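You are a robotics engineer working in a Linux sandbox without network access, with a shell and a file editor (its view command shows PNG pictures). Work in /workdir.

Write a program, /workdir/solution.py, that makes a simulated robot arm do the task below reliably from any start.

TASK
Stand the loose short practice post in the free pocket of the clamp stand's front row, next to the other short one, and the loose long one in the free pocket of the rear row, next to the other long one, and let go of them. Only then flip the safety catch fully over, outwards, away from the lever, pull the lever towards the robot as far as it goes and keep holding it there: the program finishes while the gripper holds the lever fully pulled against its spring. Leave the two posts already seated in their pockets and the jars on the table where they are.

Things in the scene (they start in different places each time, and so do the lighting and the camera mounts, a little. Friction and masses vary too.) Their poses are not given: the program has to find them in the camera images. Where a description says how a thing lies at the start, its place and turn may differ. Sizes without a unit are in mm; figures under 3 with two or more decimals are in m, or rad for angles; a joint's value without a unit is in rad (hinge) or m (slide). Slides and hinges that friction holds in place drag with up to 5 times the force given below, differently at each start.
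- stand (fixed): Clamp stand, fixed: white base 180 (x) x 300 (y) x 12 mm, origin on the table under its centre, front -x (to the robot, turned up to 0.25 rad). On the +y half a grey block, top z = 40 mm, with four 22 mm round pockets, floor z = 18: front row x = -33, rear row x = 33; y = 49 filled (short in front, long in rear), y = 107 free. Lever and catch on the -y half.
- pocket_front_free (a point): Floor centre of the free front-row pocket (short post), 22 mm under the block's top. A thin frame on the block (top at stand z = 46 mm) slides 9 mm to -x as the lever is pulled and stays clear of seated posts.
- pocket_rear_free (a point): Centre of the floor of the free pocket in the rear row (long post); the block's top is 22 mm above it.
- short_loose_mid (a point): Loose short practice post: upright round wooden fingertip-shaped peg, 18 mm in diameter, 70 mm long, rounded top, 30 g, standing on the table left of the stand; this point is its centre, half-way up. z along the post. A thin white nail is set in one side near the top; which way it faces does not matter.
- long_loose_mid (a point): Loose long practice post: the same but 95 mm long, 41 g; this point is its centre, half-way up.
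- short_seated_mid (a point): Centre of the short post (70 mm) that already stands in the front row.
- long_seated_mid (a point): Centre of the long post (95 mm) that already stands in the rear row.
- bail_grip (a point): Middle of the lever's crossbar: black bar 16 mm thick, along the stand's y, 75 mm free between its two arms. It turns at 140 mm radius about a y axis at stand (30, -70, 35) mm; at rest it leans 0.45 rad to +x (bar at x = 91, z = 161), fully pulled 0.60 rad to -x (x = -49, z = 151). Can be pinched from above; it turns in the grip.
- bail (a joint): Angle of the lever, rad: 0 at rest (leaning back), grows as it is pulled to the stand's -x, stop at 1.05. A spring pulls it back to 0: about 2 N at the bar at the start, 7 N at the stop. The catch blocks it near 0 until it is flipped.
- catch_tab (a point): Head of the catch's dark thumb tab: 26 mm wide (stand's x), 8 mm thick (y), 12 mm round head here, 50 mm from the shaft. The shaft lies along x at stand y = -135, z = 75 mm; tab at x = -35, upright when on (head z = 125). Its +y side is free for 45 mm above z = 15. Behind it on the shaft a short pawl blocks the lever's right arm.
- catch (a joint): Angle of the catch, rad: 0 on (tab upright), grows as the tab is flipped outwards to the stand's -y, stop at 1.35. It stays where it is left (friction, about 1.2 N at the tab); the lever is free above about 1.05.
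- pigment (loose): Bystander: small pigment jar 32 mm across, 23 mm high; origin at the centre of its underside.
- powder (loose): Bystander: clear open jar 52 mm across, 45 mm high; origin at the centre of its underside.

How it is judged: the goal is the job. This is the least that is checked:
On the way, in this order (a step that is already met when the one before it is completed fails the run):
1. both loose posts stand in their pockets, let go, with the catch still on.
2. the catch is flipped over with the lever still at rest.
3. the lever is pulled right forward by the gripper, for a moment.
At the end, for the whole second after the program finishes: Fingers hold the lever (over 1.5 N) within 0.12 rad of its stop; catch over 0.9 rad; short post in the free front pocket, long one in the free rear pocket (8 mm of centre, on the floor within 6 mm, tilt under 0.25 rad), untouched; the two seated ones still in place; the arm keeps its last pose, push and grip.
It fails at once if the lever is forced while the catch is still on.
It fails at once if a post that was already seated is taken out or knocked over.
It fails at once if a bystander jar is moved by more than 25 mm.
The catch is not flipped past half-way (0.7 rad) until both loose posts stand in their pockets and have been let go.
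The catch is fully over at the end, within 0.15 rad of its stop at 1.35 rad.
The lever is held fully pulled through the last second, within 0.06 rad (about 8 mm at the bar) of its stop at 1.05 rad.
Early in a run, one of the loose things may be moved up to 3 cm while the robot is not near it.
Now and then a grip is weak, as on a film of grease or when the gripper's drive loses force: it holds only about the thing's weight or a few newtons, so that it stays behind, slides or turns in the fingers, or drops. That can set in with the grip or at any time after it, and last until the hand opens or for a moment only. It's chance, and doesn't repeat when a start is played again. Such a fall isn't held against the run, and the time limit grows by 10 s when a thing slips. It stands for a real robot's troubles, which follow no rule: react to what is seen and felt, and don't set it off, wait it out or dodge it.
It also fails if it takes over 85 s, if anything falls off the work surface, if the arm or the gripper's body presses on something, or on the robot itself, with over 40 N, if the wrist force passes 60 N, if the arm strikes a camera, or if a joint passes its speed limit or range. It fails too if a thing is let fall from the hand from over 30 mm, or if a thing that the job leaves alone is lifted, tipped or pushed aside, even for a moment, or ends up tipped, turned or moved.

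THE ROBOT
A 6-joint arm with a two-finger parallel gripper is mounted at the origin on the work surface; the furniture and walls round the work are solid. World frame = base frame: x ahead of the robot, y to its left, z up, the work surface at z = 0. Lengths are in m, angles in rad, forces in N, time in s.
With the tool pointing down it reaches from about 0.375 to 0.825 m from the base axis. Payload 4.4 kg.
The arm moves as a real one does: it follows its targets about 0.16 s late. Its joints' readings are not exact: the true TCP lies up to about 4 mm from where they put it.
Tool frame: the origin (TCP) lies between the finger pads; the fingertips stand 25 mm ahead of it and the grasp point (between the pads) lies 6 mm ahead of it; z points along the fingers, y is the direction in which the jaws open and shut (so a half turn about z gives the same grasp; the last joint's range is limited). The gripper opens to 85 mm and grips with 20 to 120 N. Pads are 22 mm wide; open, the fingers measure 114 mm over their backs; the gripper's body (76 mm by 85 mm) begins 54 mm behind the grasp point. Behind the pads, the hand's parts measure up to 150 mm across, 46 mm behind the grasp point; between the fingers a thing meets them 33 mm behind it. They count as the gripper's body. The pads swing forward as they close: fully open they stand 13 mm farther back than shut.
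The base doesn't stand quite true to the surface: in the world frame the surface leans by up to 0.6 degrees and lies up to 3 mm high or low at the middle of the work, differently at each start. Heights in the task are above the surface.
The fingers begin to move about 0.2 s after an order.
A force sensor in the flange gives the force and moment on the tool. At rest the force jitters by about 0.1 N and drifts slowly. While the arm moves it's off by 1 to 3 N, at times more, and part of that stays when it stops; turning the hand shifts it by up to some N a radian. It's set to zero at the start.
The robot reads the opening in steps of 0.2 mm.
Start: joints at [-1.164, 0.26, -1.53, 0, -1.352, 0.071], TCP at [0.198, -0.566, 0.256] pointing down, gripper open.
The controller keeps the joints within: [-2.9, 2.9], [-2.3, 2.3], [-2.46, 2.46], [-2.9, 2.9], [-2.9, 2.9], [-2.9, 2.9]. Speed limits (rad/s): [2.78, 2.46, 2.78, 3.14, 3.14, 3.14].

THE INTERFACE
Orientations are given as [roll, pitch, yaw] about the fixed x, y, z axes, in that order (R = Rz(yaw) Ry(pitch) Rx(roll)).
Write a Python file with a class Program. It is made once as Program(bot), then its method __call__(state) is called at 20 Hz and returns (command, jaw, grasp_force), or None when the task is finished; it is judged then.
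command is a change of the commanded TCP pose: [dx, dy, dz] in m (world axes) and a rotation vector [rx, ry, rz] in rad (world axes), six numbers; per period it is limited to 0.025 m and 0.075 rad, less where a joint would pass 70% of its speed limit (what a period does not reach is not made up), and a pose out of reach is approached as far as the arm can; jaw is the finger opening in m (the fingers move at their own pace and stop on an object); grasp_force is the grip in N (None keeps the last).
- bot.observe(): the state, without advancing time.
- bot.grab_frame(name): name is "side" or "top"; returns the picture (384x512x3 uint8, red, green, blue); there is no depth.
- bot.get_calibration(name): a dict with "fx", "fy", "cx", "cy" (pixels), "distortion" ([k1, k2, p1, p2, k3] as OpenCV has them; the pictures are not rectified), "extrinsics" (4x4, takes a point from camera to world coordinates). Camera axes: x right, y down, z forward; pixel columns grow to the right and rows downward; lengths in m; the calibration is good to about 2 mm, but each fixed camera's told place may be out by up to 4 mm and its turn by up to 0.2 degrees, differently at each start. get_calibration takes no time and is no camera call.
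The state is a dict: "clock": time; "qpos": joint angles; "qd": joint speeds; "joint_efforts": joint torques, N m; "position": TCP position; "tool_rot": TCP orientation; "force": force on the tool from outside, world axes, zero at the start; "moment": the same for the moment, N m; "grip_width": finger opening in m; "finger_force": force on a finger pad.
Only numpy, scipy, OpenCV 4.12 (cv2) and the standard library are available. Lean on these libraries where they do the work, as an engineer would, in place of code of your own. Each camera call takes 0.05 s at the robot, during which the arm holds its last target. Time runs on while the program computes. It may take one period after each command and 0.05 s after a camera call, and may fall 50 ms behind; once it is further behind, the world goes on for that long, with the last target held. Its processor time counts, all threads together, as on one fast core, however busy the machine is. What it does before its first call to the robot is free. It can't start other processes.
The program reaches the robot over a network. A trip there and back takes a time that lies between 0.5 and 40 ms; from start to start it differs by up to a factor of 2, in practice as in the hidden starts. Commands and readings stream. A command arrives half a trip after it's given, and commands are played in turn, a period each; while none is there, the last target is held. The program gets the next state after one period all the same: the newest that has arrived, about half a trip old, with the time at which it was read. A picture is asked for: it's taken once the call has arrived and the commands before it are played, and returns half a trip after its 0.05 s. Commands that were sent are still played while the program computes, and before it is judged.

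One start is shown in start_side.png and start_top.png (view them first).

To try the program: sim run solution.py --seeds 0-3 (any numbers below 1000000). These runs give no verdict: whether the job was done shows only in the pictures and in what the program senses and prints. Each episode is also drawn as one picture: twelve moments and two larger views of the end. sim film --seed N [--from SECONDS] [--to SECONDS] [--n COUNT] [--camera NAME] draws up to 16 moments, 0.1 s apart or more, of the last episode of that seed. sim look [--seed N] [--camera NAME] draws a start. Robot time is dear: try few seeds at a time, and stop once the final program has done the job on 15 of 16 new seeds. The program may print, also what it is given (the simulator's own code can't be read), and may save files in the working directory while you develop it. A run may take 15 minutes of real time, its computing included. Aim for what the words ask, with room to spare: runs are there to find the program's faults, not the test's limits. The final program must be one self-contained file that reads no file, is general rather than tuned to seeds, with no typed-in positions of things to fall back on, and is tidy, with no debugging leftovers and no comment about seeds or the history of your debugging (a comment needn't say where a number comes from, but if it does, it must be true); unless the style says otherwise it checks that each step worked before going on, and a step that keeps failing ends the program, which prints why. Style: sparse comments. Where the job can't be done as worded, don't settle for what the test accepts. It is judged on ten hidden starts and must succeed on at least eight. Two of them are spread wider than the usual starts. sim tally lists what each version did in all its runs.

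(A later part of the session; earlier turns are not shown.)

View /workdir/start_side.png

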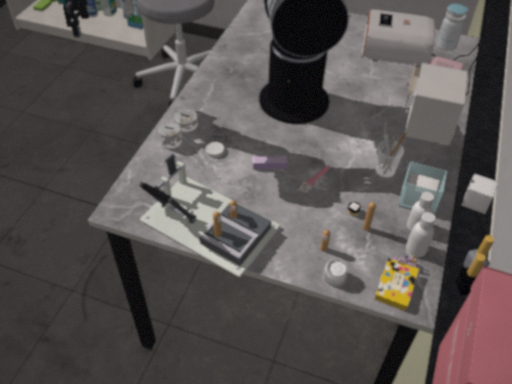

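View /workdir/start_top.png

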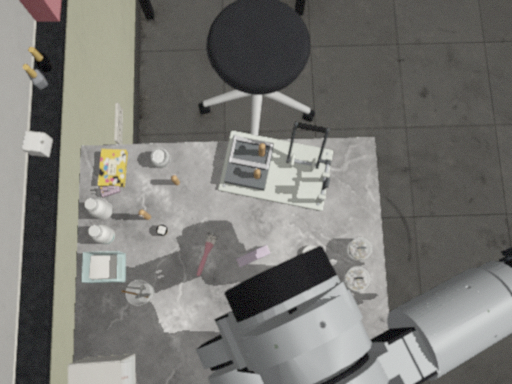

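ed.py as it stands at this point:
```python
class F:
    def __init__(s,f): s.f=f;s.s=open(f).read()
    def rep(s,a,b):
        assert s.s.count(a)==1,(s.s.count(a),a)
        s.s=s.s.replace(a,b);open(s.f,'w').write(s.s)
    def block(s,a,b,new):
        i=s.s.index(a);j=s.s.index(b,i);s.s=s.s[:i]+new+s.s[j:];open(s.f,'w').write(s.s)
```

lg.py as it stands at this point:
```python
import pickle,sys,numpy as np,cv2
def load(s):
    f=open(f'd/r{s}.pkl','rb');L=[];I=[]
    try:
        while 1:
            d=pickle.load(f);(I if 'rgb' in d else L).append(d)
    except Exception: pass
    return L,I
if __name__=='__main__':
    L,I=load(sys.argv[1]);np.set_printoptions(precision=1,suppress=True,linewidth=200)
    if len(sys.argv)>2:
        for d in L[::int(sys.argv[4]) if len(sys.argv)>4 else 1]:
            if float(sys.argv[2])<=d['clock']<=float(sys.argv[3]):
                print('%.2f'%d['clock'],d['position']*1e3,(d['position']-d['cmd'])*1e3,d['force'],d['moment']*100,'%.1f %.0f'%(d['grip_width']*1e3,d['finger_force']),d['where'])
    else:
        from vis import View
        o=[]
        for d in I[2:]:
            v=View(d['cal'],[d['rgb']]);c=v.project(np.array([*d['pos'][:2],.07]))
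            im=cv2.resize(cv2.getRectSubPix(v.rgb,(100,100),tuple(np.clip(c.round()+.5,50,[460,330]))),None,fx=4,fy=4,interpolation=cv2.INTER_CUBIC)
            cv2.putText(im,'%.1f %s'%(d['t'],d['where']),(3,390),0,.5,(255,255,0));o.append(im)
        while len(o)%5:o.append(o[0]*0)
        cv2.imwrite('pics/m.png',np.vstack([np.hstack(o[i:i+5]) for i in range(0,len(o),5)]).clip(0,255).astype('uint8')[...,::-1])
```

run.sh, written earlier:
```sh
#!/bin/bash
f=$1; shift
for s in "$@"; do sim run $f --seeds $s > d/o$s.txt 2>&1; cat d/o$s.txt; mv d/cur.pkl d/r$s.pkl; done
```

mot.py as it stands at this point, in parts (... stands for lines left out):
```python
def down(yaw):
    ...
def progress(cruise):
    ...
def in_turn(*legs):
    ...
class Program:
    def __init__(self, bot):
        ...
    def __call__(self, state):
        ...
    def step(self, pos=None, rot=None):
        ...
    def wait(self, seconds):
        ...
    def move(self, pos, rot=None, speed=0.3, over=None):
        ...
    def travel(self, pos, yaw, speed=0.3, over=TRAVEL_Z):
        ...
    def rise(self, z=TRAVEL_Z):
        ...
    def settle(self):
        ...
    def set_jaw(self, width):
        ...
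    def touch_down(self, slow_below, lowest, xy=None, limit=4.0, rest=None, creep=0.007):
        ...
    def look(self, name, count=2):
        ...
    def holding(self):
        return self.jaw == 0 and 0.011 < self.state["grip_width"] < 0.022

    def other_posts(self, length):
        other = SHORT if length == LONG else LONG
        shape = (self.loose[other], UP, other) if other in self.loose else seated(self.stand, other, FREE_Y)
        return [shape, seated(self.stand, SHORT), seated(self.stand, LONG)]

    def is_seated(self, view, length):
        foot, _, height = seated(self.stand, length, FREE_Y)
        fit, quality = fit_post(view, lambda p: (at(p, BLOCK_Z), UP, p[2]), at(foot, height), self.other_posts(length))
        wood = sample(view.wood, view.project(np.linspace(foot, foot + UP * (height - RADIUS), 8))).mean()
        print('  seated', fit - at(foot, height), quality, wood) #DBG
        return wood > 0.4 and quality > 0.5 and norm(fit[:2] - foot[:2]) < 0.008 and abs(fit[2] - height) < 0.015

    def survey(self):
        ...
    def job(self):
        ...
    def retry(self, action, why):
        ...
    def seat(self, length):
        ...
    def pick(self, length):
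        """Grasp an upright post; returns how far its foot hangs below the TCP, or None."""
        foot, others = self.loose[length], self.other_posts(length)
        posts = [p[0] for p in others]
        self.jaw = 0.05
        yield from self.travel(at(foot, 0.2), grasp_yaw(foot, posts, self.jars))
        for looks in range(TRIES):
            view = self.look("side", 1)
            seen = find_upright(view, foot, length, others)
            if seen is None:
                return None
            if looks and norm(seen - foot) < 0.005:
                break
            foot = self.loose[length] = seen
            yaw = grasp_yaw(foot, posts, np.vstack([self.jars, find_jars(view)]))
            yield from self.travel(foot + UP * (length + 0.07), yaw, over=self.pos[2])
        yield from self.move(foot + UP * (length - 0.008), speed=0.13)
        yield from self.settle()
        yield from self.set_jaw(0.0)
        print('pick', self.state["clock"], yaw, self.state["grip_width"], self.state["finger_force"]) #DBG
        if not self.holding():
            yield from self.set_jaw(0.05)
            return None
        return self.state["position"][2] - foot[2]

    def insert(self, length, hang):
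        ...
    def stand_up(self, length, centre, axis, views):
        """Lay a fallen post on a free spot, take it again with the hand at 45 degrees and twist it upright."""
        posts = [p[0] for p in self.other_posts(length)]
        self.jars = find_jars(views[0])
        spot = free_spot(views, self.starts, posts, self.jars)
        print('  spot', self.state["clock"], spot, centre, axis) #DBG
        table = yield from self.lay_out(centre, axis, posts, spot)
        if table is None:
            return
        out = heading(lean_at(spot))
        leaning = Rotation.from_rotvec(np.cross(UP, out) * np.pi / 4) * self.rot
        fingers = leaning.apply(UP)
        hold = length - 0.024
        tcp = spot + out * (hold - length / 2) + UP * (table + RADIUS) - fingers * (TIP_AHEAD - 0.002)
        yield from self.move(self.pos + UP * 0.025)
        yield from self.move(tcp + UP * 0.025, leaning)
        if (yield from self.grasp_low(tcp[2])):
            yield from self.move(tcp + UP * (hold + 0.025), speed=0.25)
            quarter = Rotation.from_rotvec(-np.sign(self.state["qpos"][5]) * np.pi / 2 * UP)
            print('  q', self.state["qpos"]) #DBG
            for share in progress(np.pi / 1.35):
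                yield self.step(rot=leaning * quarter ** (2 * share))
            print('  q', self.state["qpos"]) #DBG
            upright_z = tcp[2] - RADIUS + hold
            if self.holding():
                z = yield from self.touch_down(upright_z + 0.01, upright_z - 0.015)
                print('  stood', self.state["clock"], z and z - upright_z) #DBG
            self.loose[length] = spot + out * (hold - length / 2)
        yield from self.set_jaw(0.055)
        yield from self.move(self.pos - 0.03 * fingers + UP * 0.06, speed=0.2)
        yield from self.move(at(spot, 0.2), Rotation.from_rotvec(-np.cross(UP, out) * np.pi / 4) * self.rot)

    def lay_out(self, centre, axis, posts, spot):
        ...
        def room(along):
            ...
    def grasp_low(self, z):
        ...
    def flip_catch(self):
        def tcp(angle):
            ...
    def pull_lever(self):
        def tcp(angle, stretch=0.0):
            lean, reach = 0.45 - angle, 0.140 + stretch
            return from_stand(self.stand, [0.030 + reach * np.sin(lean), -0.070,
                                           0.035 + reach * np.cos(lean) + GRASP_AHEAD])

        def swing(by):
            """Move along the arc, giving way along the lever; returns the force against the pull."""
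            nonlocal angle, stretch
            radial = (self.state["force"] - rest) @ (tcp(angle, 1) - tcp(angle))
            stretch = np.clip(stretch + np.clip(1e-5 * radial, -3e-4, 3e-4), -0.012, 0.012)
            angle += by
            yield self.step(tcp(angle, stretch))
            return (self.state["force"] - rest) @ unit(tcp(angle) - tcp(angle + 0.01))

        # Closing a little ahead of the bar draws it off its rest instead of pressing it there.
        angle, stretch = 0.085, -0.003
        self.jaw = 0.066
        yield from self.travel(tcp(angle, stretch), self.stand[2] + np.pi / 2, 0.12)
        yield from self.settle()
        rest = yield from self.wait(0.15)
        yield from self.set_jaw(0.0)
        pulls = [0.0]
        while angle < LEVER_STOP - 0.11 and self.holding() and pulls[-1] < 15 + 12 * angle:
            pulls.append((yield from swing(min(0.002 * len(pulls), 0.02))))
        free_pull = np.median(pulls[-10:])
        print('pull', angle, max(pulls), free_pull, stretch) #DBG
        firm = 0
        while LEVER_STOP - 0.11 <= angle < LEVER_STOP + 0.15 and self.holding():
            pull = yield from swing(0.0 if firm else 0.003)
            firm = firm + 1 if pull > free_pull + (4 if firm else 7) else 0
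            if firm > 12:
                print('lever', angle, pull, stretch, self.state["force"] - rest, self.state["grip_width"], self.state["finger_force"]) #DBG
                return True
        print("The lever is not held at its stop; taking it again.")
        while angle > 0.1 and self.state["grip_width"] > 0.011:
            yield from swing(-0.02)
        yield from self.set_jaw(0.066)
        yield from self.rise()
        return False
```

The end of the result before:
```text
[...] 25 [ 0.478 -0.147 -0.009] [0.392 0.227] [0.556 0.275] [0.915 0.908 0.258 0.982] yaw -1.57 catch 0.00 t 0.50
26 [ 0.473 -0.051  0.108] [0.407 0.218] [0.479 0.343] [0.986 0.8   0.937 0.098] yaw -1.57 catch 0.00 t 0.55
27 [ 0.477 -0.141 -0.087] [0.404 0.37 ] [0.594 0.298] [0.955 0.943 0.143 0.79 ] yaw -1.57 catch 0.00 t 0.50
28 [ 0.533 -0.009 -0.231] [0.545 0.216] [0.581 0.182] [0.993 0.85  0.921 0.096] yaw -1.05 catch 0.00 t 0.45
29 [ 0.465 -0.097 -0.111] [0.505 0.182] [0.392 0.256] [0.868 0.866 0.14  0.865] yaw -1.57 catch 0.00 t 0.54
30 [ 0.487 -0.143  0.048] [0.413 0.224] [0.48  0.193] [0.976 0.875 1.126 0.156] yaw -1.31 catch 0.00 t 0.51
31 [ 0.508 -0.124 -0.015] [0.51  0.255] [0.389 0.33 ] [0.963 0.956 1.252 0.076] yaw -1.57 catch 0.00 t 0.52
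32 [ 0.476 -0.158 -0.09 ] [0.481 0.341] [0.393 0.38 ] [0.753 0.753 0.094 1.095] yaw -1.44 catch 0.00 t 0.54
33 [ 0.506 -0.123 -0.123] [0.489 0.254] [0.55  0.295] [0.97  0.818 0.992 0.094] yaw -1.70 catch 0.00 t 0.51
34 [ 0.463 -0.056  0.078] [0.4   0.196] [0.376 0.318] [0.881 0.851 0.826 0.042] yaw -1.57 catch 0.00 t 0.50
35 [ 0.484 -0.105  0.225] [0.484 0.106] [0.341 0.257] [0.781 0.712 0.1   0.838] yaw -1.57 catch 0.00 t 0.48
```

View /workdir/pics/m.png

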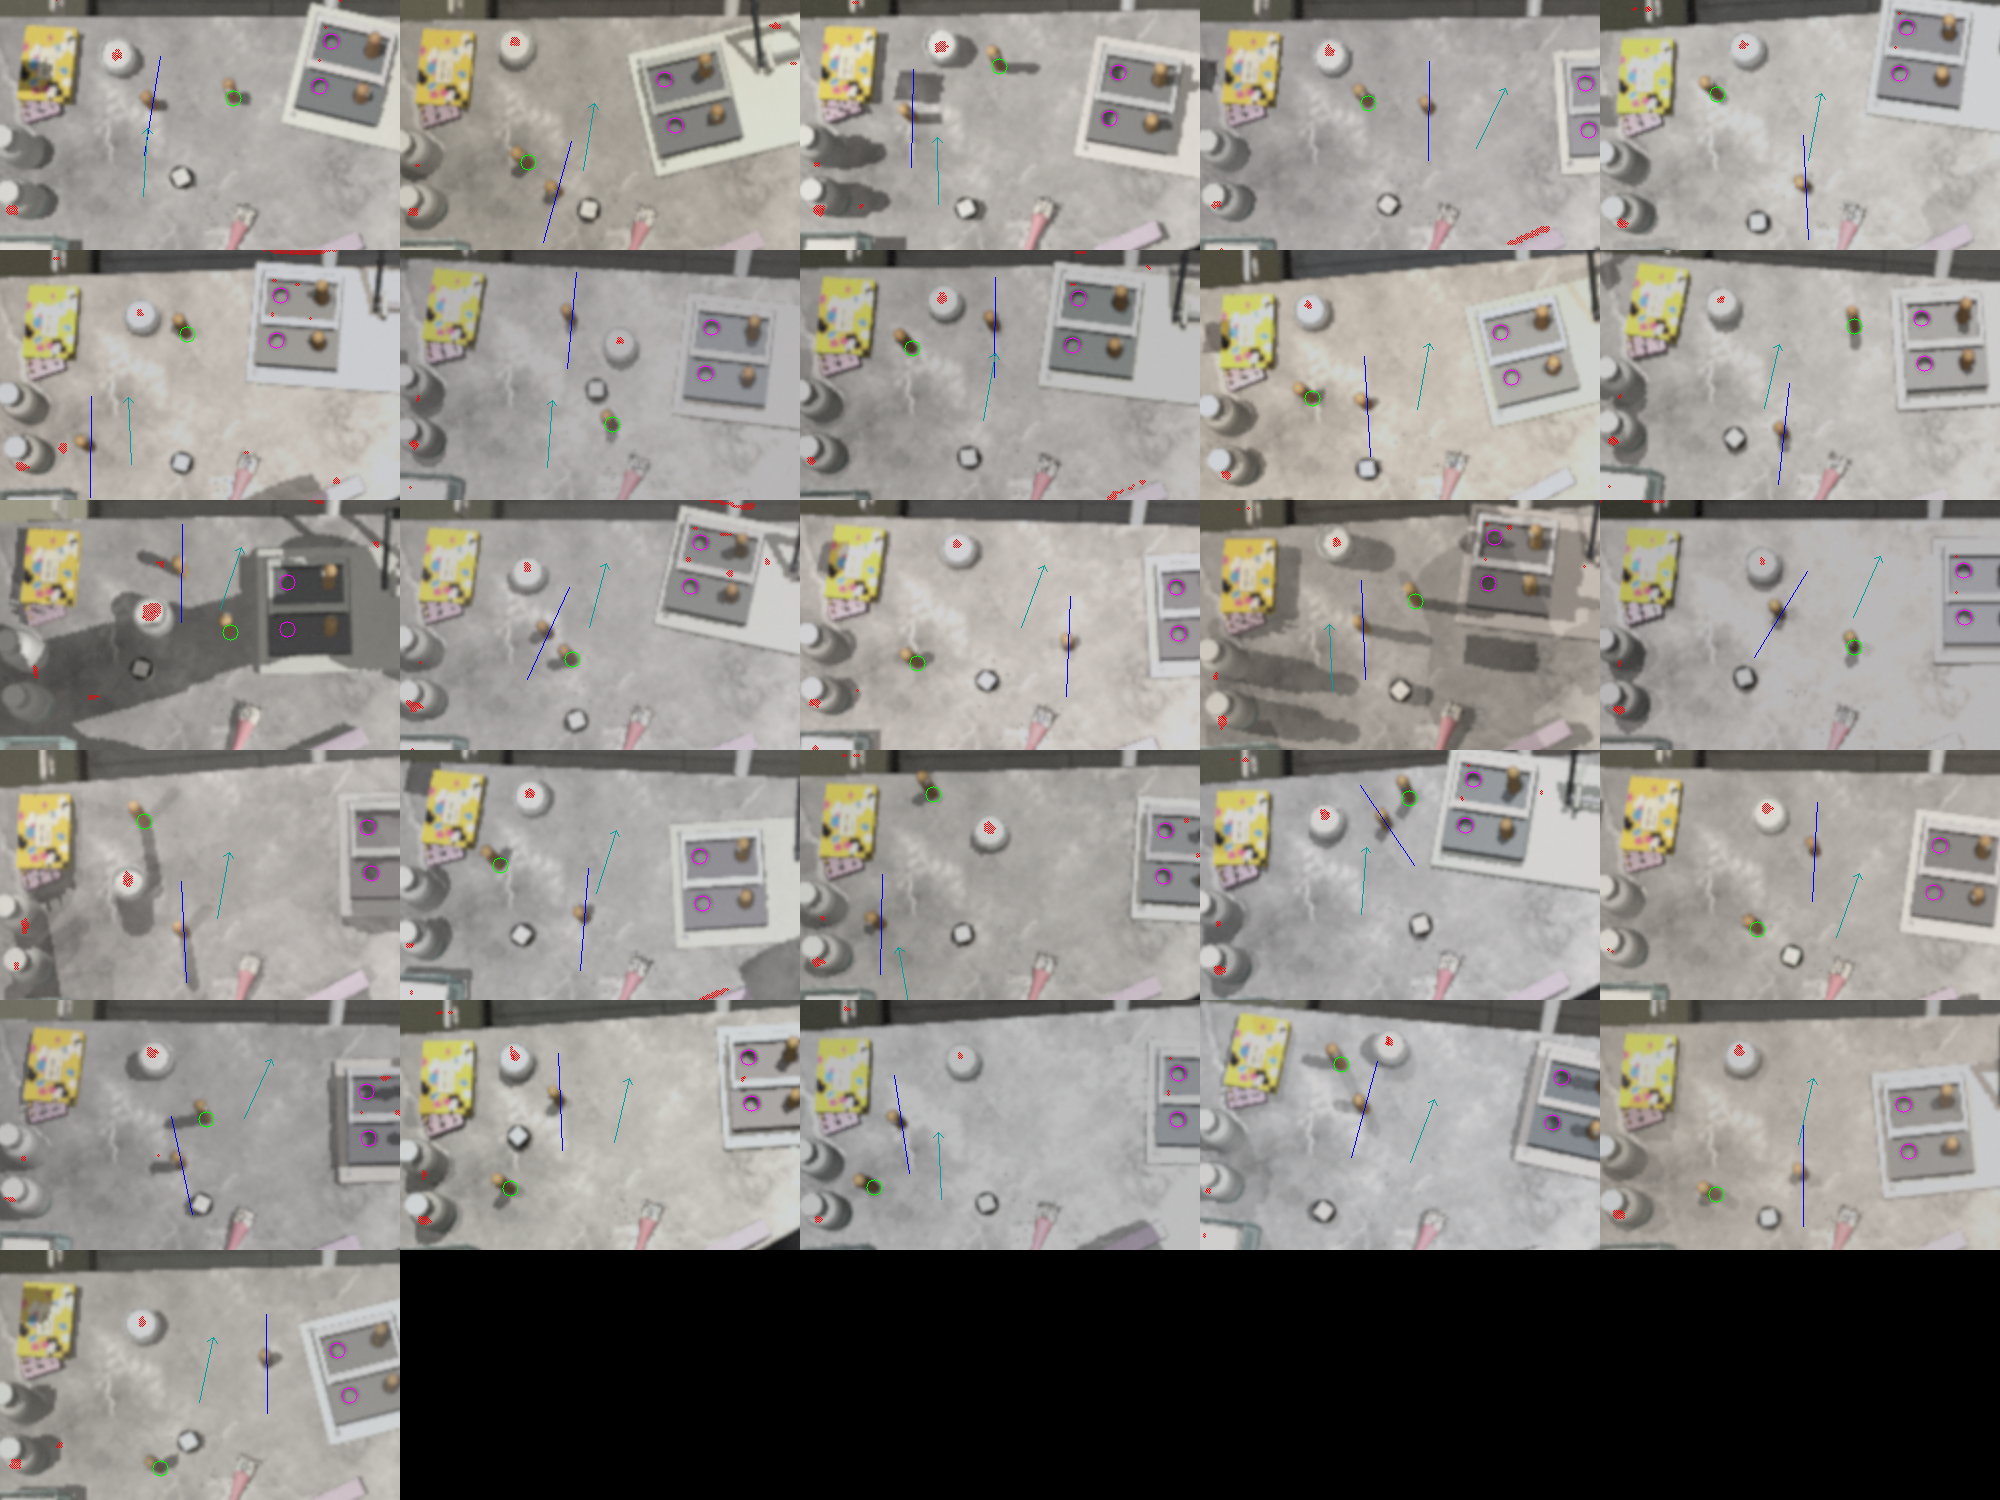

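```bash
cd /workdir; python3 - <<'E'
from ed import F
m=F('mot.py')
m.block("        foot, others = self.loose[length]","        yield from self.move(foot + UP * (length - 0.008)",'''        self.jaw = 0.05
        yaw = grasp_yaw(self.loose[length], self.other_feet(length), self.jars)
        yield from self.travel(at(self.loose[length], 0.2), yaw)
        for looks in range(TRIES):
            view, before = self.look("side", 1), dict(self.loose)
            for n in before:
                seen = find_upright(view, before[n], n, self.other_posts(n))
                if seen is not None:
                    self.loose[n] = seen
                elif n == length:
                    return None
            foot = self.loose[length]
            if looks and all(norm(self.loose[n] - before[n]) < 0.005 for n in before):
                break
            yaw = grasp_yaw(foot, self.other_feet(length), np.vstack([self.jars, find_jars(view)]))
            yield from self.travel(foot + UP * (length + 0.07), yaw, over=self.pos[2])
''')
m.rep("    def is_seated(","    def other_feet(self, length):\n        return [foot for foot, _, _ in self.other_posts(length)]\n\n    def is_seated(")
m.rep("posts = [p[0] for p in self.other_posts(length)]","posts = self.other_feet(length)")
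E
cat vis.py mot.py hook.py > dev.py; ./run.sh dev.py 20 23 28 32 | grep -v -e drawn -e '1 run'
```

```text
seed 20: ran (50.99 s, 0.71 s of it while the program computed)
  peaks (forces smoothed over 0.04 s; joint_speed as a share of its limit): {'wrist_N': 27.49, 'joint_speed': 0.4}
  printed:
      loose 0.94859457
      loose 0.89600235
      misfit 0.27008665142704297
      misfit 0.9342693909009514
    stand [ 0.4883 -0.0313  0.    ] {0.07: array([0.5461, 0.2266, 0.    ]), 0.095: array([0.4598, 0.1571, 0.    ])}
        upright [-0.0195 -0.0119] 0.94491476 0.9584516836987438
        upright [-0.0026 -0.0003] 0.88175213 0.936038209747001
        upright [-0.      0.0001] 0.946396 0.9566256229424576
        upright [0.0001 0.    ] 0.8811762 0.9342298891696376
    pick 7.125 -1.5707963267948966 0.016836 33.97283220430836
        upright [ 0.0051 -0.0036] 0.9839151 0.990358577186677
      touch 16.7917 [ 0.0051 -0.0036  0.    ] -0.02473307118403574 [-0. -0.]
      seated [0.0015 0.     0.0045] 0.9779901579189725 1.0
        upright [-0.0001 -0.0001] 0.8776696 0.9326922089661546
        upright [ 0. -0.] 0.8823162 0.9335553432274739
    pick 22.875 -1.5707963267948966 0.016836 34.062060308642685
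        upright [ 0.0061 -0.0033] 0.88701594 0.9927262878857618
      touch 32.2 [ 0.0061 -0.0033  0.    ] -0.02098285662282466 [0.     0.0003]
      seated [0.001  0.0004 0.0039] 0.9758032602529576 1.0
    catch 40.5667 0.003307999561254299 1.35
    pull 0.9550000000000006 10.16153832499237 8.877816220064783 -0.0009914221326308775
    lever 1.098999999999997 20.566202878789642 -7.35870220508893e-05 [17.2421 -4.6686 11.3121] 0.015372 24.338638186454773
    end 49.6833
seed 23: ran (49.03 s, 0.91 s of it while the program computed)
  peaks (forces smoothed over 0.04 s; joint_speed as a share of its limit): {'wrist_N': 27.25, 'joint_speed': 0.4}
  printed:
      loose 0.97546965
      loose 0.8703544
      misfit 1.1535197162427868
      misfit 0.230448071403792
    stand [ 0.5245 -0.0417 -0.192 ] {0.095: array([0.5021, 0.1767, 0.    ]), 0.07: array([0.4673, 0.2523, 0.    ])}
        upright [-0.0156 -0.0096] 0.98283803 0.9730857003061111
        upright [-0.0017 -0.0003] 0.8671666 0.9004310174337611
        upright [0.0004 0.    ] 0.97722334 0.9653712656313754
        upright [0.0001 0.    ] 0.8730425 0.8974277647669258
    pick 7.2167 -1.5707963267948966 0.016836 34.08741853781976
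        upright [ 0.0005 -0.0025] 0.9547794 0.9911513688222398
      touch 15.9333 [ 0.0005 -0.0025  0.    ] -0.021004350819044462 [-0.0001 -0.0001]
      seated [0.0017 0.001  0.004 ] 0.9706596107144941 1.0
        upright [0. 0.] 0.9826546 0.9731955634036633
        upright [-0.0001 -0.    ] 0.9701122 0.9732572146813738
    pick 22.075 -1.5707963267948966 0.016836 34.01693987427279
        upright [ 0.0012 -0.0026] 0.8783127 0.9905822961362307
      touch 30.7417 [ 0.0012 -0.0026  0.    ] -0.02083485531562121 [0. 0.]
      seated [0.0014 0.0001 0.0032] 0.9036923180659535 0.94377506
    catch 38.8083 0.004428032475475324 1.35
    pull 0.9550000000000006 10.02123998807529 8.714876106514758 -3.9043921283227324e-05
    lever 1.0869999999999975 19.951363957407533 0.0009648696343926672 [16.6578 -2.3553 10.8473] 0.015372 24.23673301935196
    end 47.725
seed 28: ran (50.76 s, 0.61 s of it while the program computed)
  peaks (forces smoothed over 0.04 s; joint_speed as a share of its limit): {'wrist_N': 29.58, 'joint_speed': 0.5}
  printed:
      loose 0.992575
      loose 0.84921354
      misfit 0.9198005278891521
      misfit 0.09782608885387471
    stand [ 0.5326 -0.0088 -0.231 ] {0.095: array([0.5814, 0.1816, 0.    ]), 0.07: array([0.5445, 0.2156, 0.    ])}
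        upright [-0.0005 -0.0004] 0.99692065 0.9899189053708396
        upright [-0.0178 -0.0057] 0.8762608 0.9571409771334478
        upright [ 0.0001 -0.0001] 0.9976796 0.9900388487501713
        upright [0.0002 0.0001] 0.87660515 0.9524089340634735
    pick 7.0917 -1.1780972450961726 0.017019 34.01165638351813
        upright [0.0024 0.0059] 0.99849606 0.9807559118921475
      touch 16.7167 [0.0024 0.0059 0.    ] -0.022389095756796817 [0. 0.]
      seated [0.0027 0.0007 0.0028] 0.9745255996713522 1.0
        upright [-0.0001  0.0001] 0.9972553 0.9891269238786831
        upright [ 0.001  -0.0002] 0.99710923 0.9828068490358801
    pick 22.875 -1.5707963267948966 0.017019 34.08107193186879
        upright [-0.0052  0.0024] 0.9991004 0.9712089467652254
      touch 31.6 [-0.0052  0.0024  0.    ] -0.02213014082822516 [0.     0.0001]
      seated [0.0023 0.0023 0.    ] 0.9833369161623761 1.0
    catch 40.575 0.0018333946529185824 1.35
    pull 0.9550000000000006 9.504244901360325 8.835350623205967 -0.00044359783765258066
    lever 1.0839999999999976 20.59873426734251 0.00019276831867281175 [17.5717 -2.8437 10.6408] 0.015372 24.18201506137848
    end 49.45
seed 32: ran (50.36 s, 0.72 s of it while the program computed)
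  peaks (forces smoothed over 0.04 s; joint_speed as a share of its limit): {'wrist_N': 32.0, 'joint_speed': 0.39}
  printed:
      loose 0.7535004
      loose 0.75222206
      misfit 0.09312892830046697
      misfit 1.0937653316873277
    stand [ 0.4761 -0.1578 -0.09  ] {0.07: array([0.4811, 0.3407, 0.    ]), 0.095: array([0.3925, 0.3804, 0.    ])}
        upright [-0.0087 -0.0289] 0.81373024 0.9931264565782352
        upright [ 0.0003 -0.0007] 0.8951209 0.9750580160263501
        upright [0.0008 0.0003] 0.82816964 0.9894848495421661
        upright [-0.0001 -0.0002] 0.8669844 0.9757741004585182
    pick 7.5 -1.5707963267948966 0.016836 34.02697145473212
        upright [-0.0048  0.0026] 0.81281996 0.983632712615898
      touch 16.2667 [-0.0048  0.0026  0.    ] -0.02260004591477975 [-0.  0.]
      seated [0.0047 0.0027 0.0075] 0.971916429681934 1.0
        upright [-0.001  -0.0004] 0.862156 0.94723919588536
        upright [0.0012 0.0005] 0.86503345 0.970752700660566
    pick 22.6333 -1.5707963267948966 0.016836 34.2683230932289
        upright [-0.0037  0.0029] 0.7520299 0.9860324953470263
      touch 31.5 [-0.0037  0.0029  0.    ] -0.021503339764890175 [0.0002 0.    ]
      seated [0.0052 0.0009 0.007 ] 0.9698736301238904 0.9020151
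    catch 40.075 0.0005894113527652872 1.35
    pull 0.9550000000000006 9.188679453218393 8.401870632020765 -0.0010871751741928612
    lever 1.0899999999999974 19.462245854343813 -0.00032370081567909356 [16.7436  1.6202 10.4009] 0.015372 25.143449306488037
    end 49.05
```

```bash
cd /workdir; sed -i 's/norm(fit\[:2\] - foot\[:2\]) < 0.008/norm(fit[:2] - foot[:2]) < 0.01/' mot.py
cat >> hook.py <<'E'
    def job(s):
        yield from super().job()
        yield from s.wait(1.0)
        v=s.look('side');A=np.arange(.8,1.25,.005);o=[]
        for y in(-.112,-.028):
            g=[sample(v.grey,v.project(from_stand(s.stand,[[.03+r*np.sin(.45-a),y,.035+r*np.cos(.45-a)] for r in np.arange(.06,.14,.005)]))).mean() for a in A]
            o.append(A[np.argmin(g)])
        print('seen lever',o,'F',s.state['finger_force'])
E
cat > hook_lev.py <<'E'
    m=0
    def step(s,pos=None,rot=None):
        c=super().step(pos,rot)
        if s.where.endswith('swing'):
            s.m+=1
            if 35<=s.m<43: return c[0],0.04,c[2]
        return c
E
(cat vis.py mot.py hook.py hook_drop.py; echo "WHICH,WHEN=1,34") > dev.py; ./run.sh dev.py 6 | grep -v upright; cp $(ls -t pics/film*|head -1) pics/f.png
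cat vis.py mot.py hook.py hook_lev.py > dev.py; ./run.sh dev.py 9 | grep -v upright
```

View /workdir/pics/f.png

```text
seed 6: ran (52.69 s, 0.97 s of it while the program computed)
  peaks (forces smoothed over 0.04 s; joint_speed as a share of its limit): {'wrist_N': 33.64, 'joint_speed': 0.39}
  printed:
      loose 0.91077906
      loose 0.8756283
      misfit 1.0895925558906128
      misfit 0.1394384704791481
    stand [ 0.5007 -0.0601 -0.06  ] {0.095: array([0.3999, 0.1766, 0.    ]), 0.07: array([0.549 , 0.2469, 0.    ])}
    pick 8.1917 -1.5707963267948966 0.016836 34.066284857690334
      touch 17.1167 [-0.0011  0.0011  0.    ] -0.022610545454172126 [-0.  0.]
      seated [ 0.0032 -0.      0.0018] 0.9578187730078896 0.99604625
    pick 23.3333 -1.5707963267948966 0.016836 33.98649938986637
      touch 32.3667 [-0.0003  0.0034  0.    ] -0.022707460456025313 [-0.0009  0.0002]
      seated [ 0.0029 -0.0013  0.0011] 0.9779232175028088 1.0
    catch 40.9917 0.001577290096574785 1.35
    pull 0.9550000000000006 9.790655546405313 8.920145481551824 -0.0005059732635134892
    lever 1.1079999999999968 20.081542124040503 0.000484345538557262 [16.432   3.4211 11.886 ] 0.015372 26.7034775018692
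    seen lever [np.float64(1.0750000000000002), np.float64(1.0700000000000003)] F 26.703529357910156
    end 51.2667
seed 6 drawn, picture: /workdir/pics/film_40_6.png
1 run
seed 9: ran (60.15 s, 0.82 s of it while the program computed)
  peaks (forces smoothed over 0.04 s; joint_speed as a share of its limit): {'wrist_N': 32.95, 'joint_speed': 0.39}
  printed:
      loose 0.89490575
      loose 0.87725085
      misfit 0.5149722057298611
      misfit 0.11967480988785519
    stand [ 0.5388 -0.0764  0.138 ] {0.095: array([0.5474, 0.1295, 0.    ]), 0.07: array([0.3852, 0.2149, 0.    ])}
    pick 7.3167 -1.5707963267948966 0.016836 33.953518852213165
      touch 16.6917 [0.0033 0.0036 0.    ] -0.021824202773708667 [-0.0002  0.0004]
      seated [ 0.0028 -0.0009  0.0022] 0.9638257759535366 0.9320482
    pick 22.775 -1.5707963267948966 0.016836 33.93495785538107
      touch 31.9417 [ 0.0033 -0.0005  0.    ] -0.02166409634786902 [ 0.0001 -0.0035]
      seated [0.0021 0.0017 0.0034] 0.9698767194339654 1.0
    catch 40.8083 0.00016717035953332793 1.35
    pull 0.8150000000000005 8.943193853146685 7.9444000395330345 0.0001454036187344334
    The lever is not held at its stop; taking it again.
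    pull 0.9550000000000006 9.51475341870956 8.97557371074014 0.0005302043171867826
    lever 1.1169999999999964 19.015815896090757 0.0015014606724354734 [14.8208  3.9919 11.4013] 0.015372 26.831613779067993
    seen lever [np.float64(1.0900000000000003), np.float64(1.0750000000000002)] F 26.83168798685074
    end 58.7333
seed 9 drawn, picture: /workdir/pics/film_41_9.png
1 run
```

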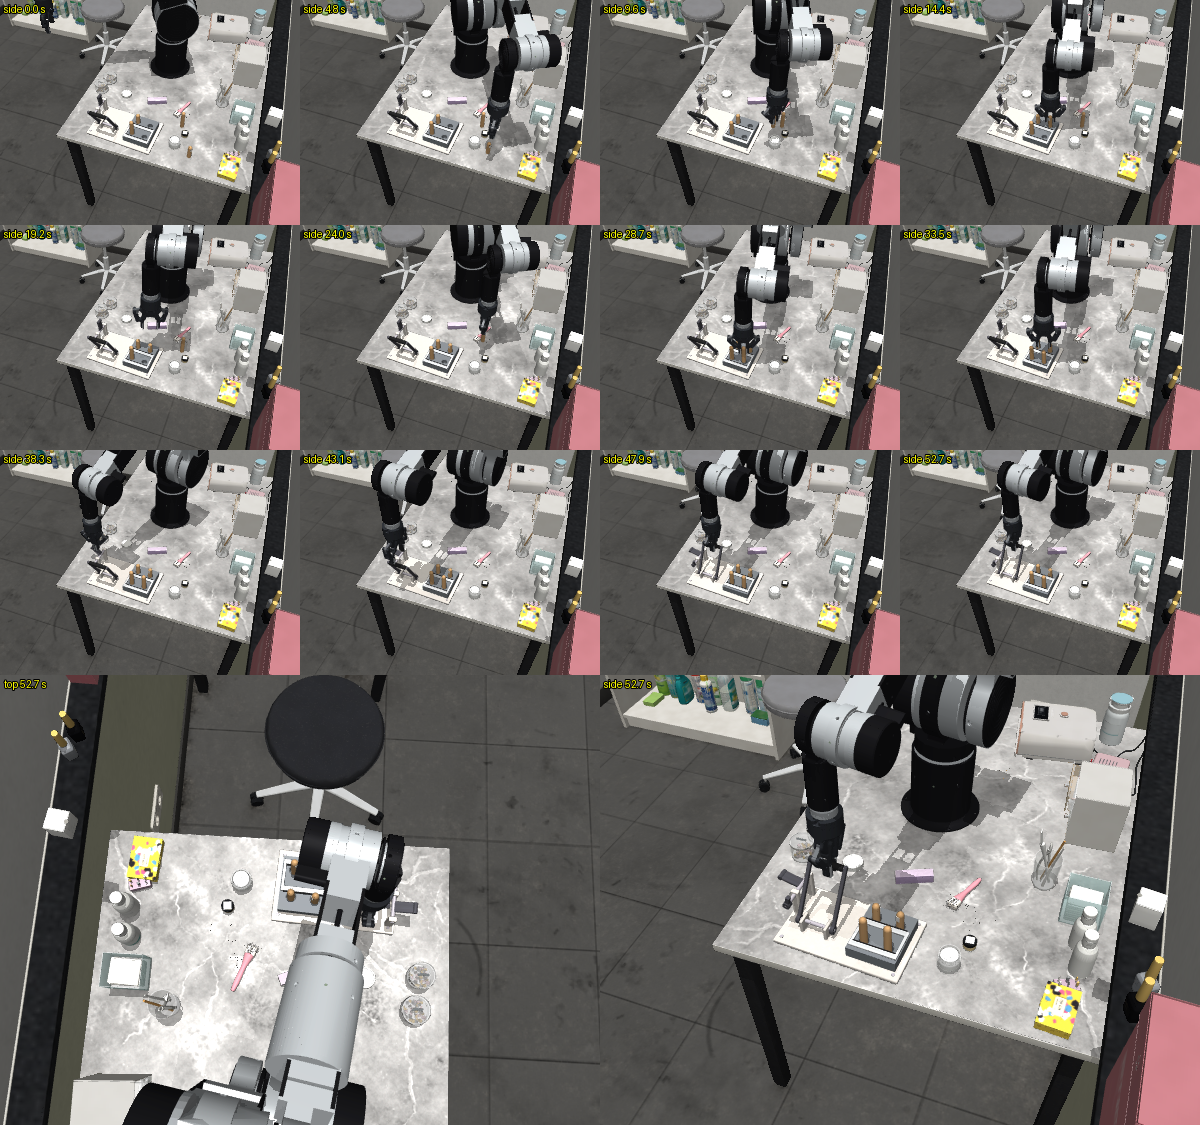

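```bash
cd /workdir; python3 lg.py 6 24.8 26.3 2 | cut -c1-130; python3 lg.py 9 27.8 32 4 | cut -c1-100; sed -i 's/LEVER_STOP + 0.15/LEVER_STOP + 0.18/' mot.py; sed -i 's/WHEN+5/WHEN+8/' hook_drop.py
(cat vis.py mot.py hook.py hook_drop.py; echo "WHICH,WHEN=1,32") > dev.py; ./run.sh dev.py 7 | grep -v upright; cp $(ls -t pics/film*|head -1) pics/f.png
```

View /workdir/pics/f.png

```text
24.83 [472.6 117.3 212.4] [-37.6  34.7  -0.1] [-8.8 -6.4 -0.7] [-18.2  23.4 -34. ] 16.8 34 job/seat/insert/travel/move
24.93 [489.1 101.4 212.3] [-34.8  35.3  -0.3] [-7.8 -7.  -0.1] [-18.   26.7 -35.3] 16.8 34 job/seat/insert/travel/move
25.03 [505.2  84.7 212.4] [-28.3  31.1  -0.1] [-8.7 -5.2 -0.1] [-15.9  24.9 -30.8] 16.8 34 job/seat/insert/travel/move
25.13 [519.8  68.6 212.4] [-18.8  21.9   0.9] [-7.7 -3.5  0.4] [-13.7  23.8 -30.2] 16.8 34 job/seat/insert/travel/move
25.23 [530.   55.5 211.7] [-10.   10.7   3.9] [-8.2 -3.4 -0.2] [-14.4  24.1 -28.7] 16.8 34 job/seat/insert/travel/move
25.33 [535.7  47.4 210.1] [-4.3  2.7  9.3] [-7.5 -4.2  0.9] [-12.7  18.5 -23.9] 16.8 34 job/seat/insert/travel/move
25.43 [536.3  44.2 207.3] [-3.7 -0.4 16.1] [-9.2 -2.9 -0. ] [-12.4  34.  -25.4] 16.8 34 job/seat/insert/travel/move
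25.53 [540.6  44.7 204.9] [ 0.6  0.1 24.1] [-7.  -3.6 -0.7] [ -7.2  22.2 -23. ] 16.8 34 job/seat/insert/travel/move
25.63 [544.   45.3 199.3] [ 4.   0.6 28. ] [-8.7 -3.8 -0.1] [ -8.7  22.  -24.9] 16.8 34 job/seat/insert/travel/move
25.73 [542.7  45.1 187.3] [ 2.7  0.4 23. ] [-8.4 -2.9 -0.3] [-10.1  24.5 -24.2] 16.8 34 job/seat/insert/travel/move
25.83 [539.9  44.6 173.9] [-0.2 -0.1 13.3] [-7.1 -3.4 -0.4] [-10.6  25.7 -24.7] 16.8 34 job/seat/insert/travel/move
25.93 [538.5  44.4 164.4] [-1.5 -0.3  4.8] [-8.3 -3.6 -1.3] [-10.   25.6 -24.3] 16.8 34 job/seat/insert/travel/move
26.03 [538.7  44.4 160. ] [-1.3 -0.3  0.5] [-8.5 -3.  -0.2] [ -9.8  24.6 -24. ] 16.8 34 job/seat/insert/travel/move
26.13 [539.6  44.6 159.5] [-0.4 -0.1 -0. ] [-8.3 -3.1 -0.3] [ -8.3  23.3 -24.1] 16.8 34 job/seat/insert/wait
26.23 [540.   44.6 159.5] [-0.  -0.1 -0.1] [-8.1 -3.1 -0.3] [ -8.4  24.  -24.9] 16.8 34 job/seat/insert/wait
27.94 [553.5  34.3 133.4] [ 0.  -0.3  2. ] [-3.   4.5 -0.9] [-3.4 -1.4 -6.7] 16.8 34 job/seat/insert
28.14 [553.5  34.3 132.1] [ 0.1 -0.3  2.1] [-3.6  4.8 -0.8] [-2.5 -3.7 -6. ] 16.8 34 job/seat/insert
28.34 [553.5  34.3 130.7] [ 0.1 -0.3  2.1] [-3.1  4.7 -0.2] [-2.  -1.8 -7.6] 16.8 34 job/seat/insert
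28.54 [553.5  34.3 129.2] [ 0.1 -0.3  2. ] [-3.1  4.6 -0.8] [-2.6 -1.7 -5.9] 16.8 34 job/seat/insert
28.74 [553.5  34.3 127.8] [ 0.1 -0.3  2. ] [-3.3  4.7 -0.6] [-2.2 -2.9 -6.3] 16.8 34 job/seat/insert
28.94 [553.6  34.3 126.5] [ 0.1 -0.3  2.1] [-3.2  3.3  0.6] [-41.2  -8.4  -7. ] 16.8 34 job/seat/ins
29.14 [553.7  34.3 125.3] [0.3 0.1 2.3] [-2.3  0.2 -1.1] [-118.6  -16.8   -4.9] 16.8 34 job/seat/ins
29.34 [553.4  34.3 123.5] [-0.1  1.   1.9] [-2.7  0.6  0.1] [-113.2  -22.2   -5.3] 16.8 34 job/seat/
29.54 [553.5  34.3 122.2] [-0.1  1.9  2. ] [-2.8 -0.3  0.5] [-123.1  -18.    -3.7] 16.8 34 job/seat/
29.74 [553.6  33.9 120.9] [-0.   2.6  2.1] [-3.3  2.6  0.6] [-61.6  -8.1  -5.3] 16.8 34 job/seat/ins
29.94 [553.6  31.8 119.4] [-0.   0.7  2. ] [-3.4  5.2 -0.6] [-2.5 -1.6 -6.3] 16.8 35 job/seat/insert
30.14 [553.6  30.9 118. ] [ 0.  -0.2  2. ] [-3.2  4.8 -0.6] [-3.5 -2.2 -6.9] 16.8 35 job/seat/insert
30.34 [553.7  30.8 116.7] [ 0.1 -0.3  2.1] [-2.8  5.2 -1. ] [-3.5 -2.5 -6.5] 16.8 35 job/seat/insert
30.54 [553.7  30.8 115.3] [ 0.1 -0.3  2.1] [-3.   4.7 -0.9] [-2.4 -2.5 -7.3] 16.8 35 job/seat/insert
30.74 [553.7  30.7 113.9] [ 0.1 -0.3  2.1] [-3.3  4.9 -0.2] [-2.9 -1.6 -6. ] 16.8 35 job/seat/insert
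30.94 [553.7  30.7 112.5] [ 0.1 -0.4  2.1] [-2.7  4.9 -0.5] [-2.9 -1.3 -6.8] 16.8 35 job/seat/insert
31.14 [553.7  30.7 111.1] [ 0.1 -0.4  2.1] [-3.3  5.  -0.5] [-2.9 -2.  -7.2] 16.8 35 job/seat/insert
31.34 [553.7  30.7 109.7] [ 0.1 -0.4  2.1] [-3.6  4.9 -0.6] [-3.5 -2.6 -6.6] 16.8 35 job/seat/insert
31.54 [553.7  30.7 108.2] [ 0.1 -0.4  2. ] [-3.9  4.7 -0.3] [-3.  -2.6 -5. ] 16.8 35 job/seat/insert
31.74 [553.7  30.7 106.9] [ 0.1 -0.4  2.1] [-3.8  5.  -0.7] [-3.  -2.9 -6.2] 16.8 35 job/seat/insert
31.94 [553.9  30.8 105.8] [ 0.3 -0.4 -1.1] [-4.2  6.1 21.6] [17.2 23.  -6.6] 16.8 37 job/seat/insert
seed 7: ran (51.73 s, 0.64 s of it while the program computed)
  peaks (forces smoothed over 0.04 s; joint_speed as a share of its limit): {'wrist_N': 29.27, 'joint_speed': 0.4}
  printed:
      loose 0.78088856
      loose 0.72077024
      misfit 1.0488610206925468
      misfit 0.11951690088268527
    stand [ 0.521  -0.0118 -0.135 ] {0.095: array([0.5091, 0.3241, 0.    ]), 0.07: array([0.5392, 0.2088, 0.    ])}
    pick 6.9583 -1.5707963267948966 0.016836 34.119292446575855
      touch 16.0333 [-0.0017 -0.0001  0.    ] -0.02343314669416051 [ 0. -0.]
      seated [0.004  0.0006 0.0051] 0.9844875300874261 1.0
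    pick 22.2417 -1.5707963267948966 0.017019 34.177494353134534
      touch 31.3667 [-0.0025  0.0003  0.    ] -0.02410330781796939 [-0.  0.]
      seated [0.0043 0.0002 0.0034] 0.9674851607683193 0.9265392
    catch 40.3917 -0.00034972371743560715 1.35
    pull 0.9550000000000006 9.458054064017018 9.174685989068664 -0.0005066300933439143
    lever 1.0869999999999975 19.925552072640944 0.00017204597084121936 [17.0565  1.1304 10.8737] 0.015372 24.353856146335602
    seen lever [np.float64(1.0750000000000002), np.float64(1.0550000000000002)] F 24.353856146335602
    end 50.3167
seed 7 drawn, picture: /workdir/pics/film_42_7.png
1 run
```

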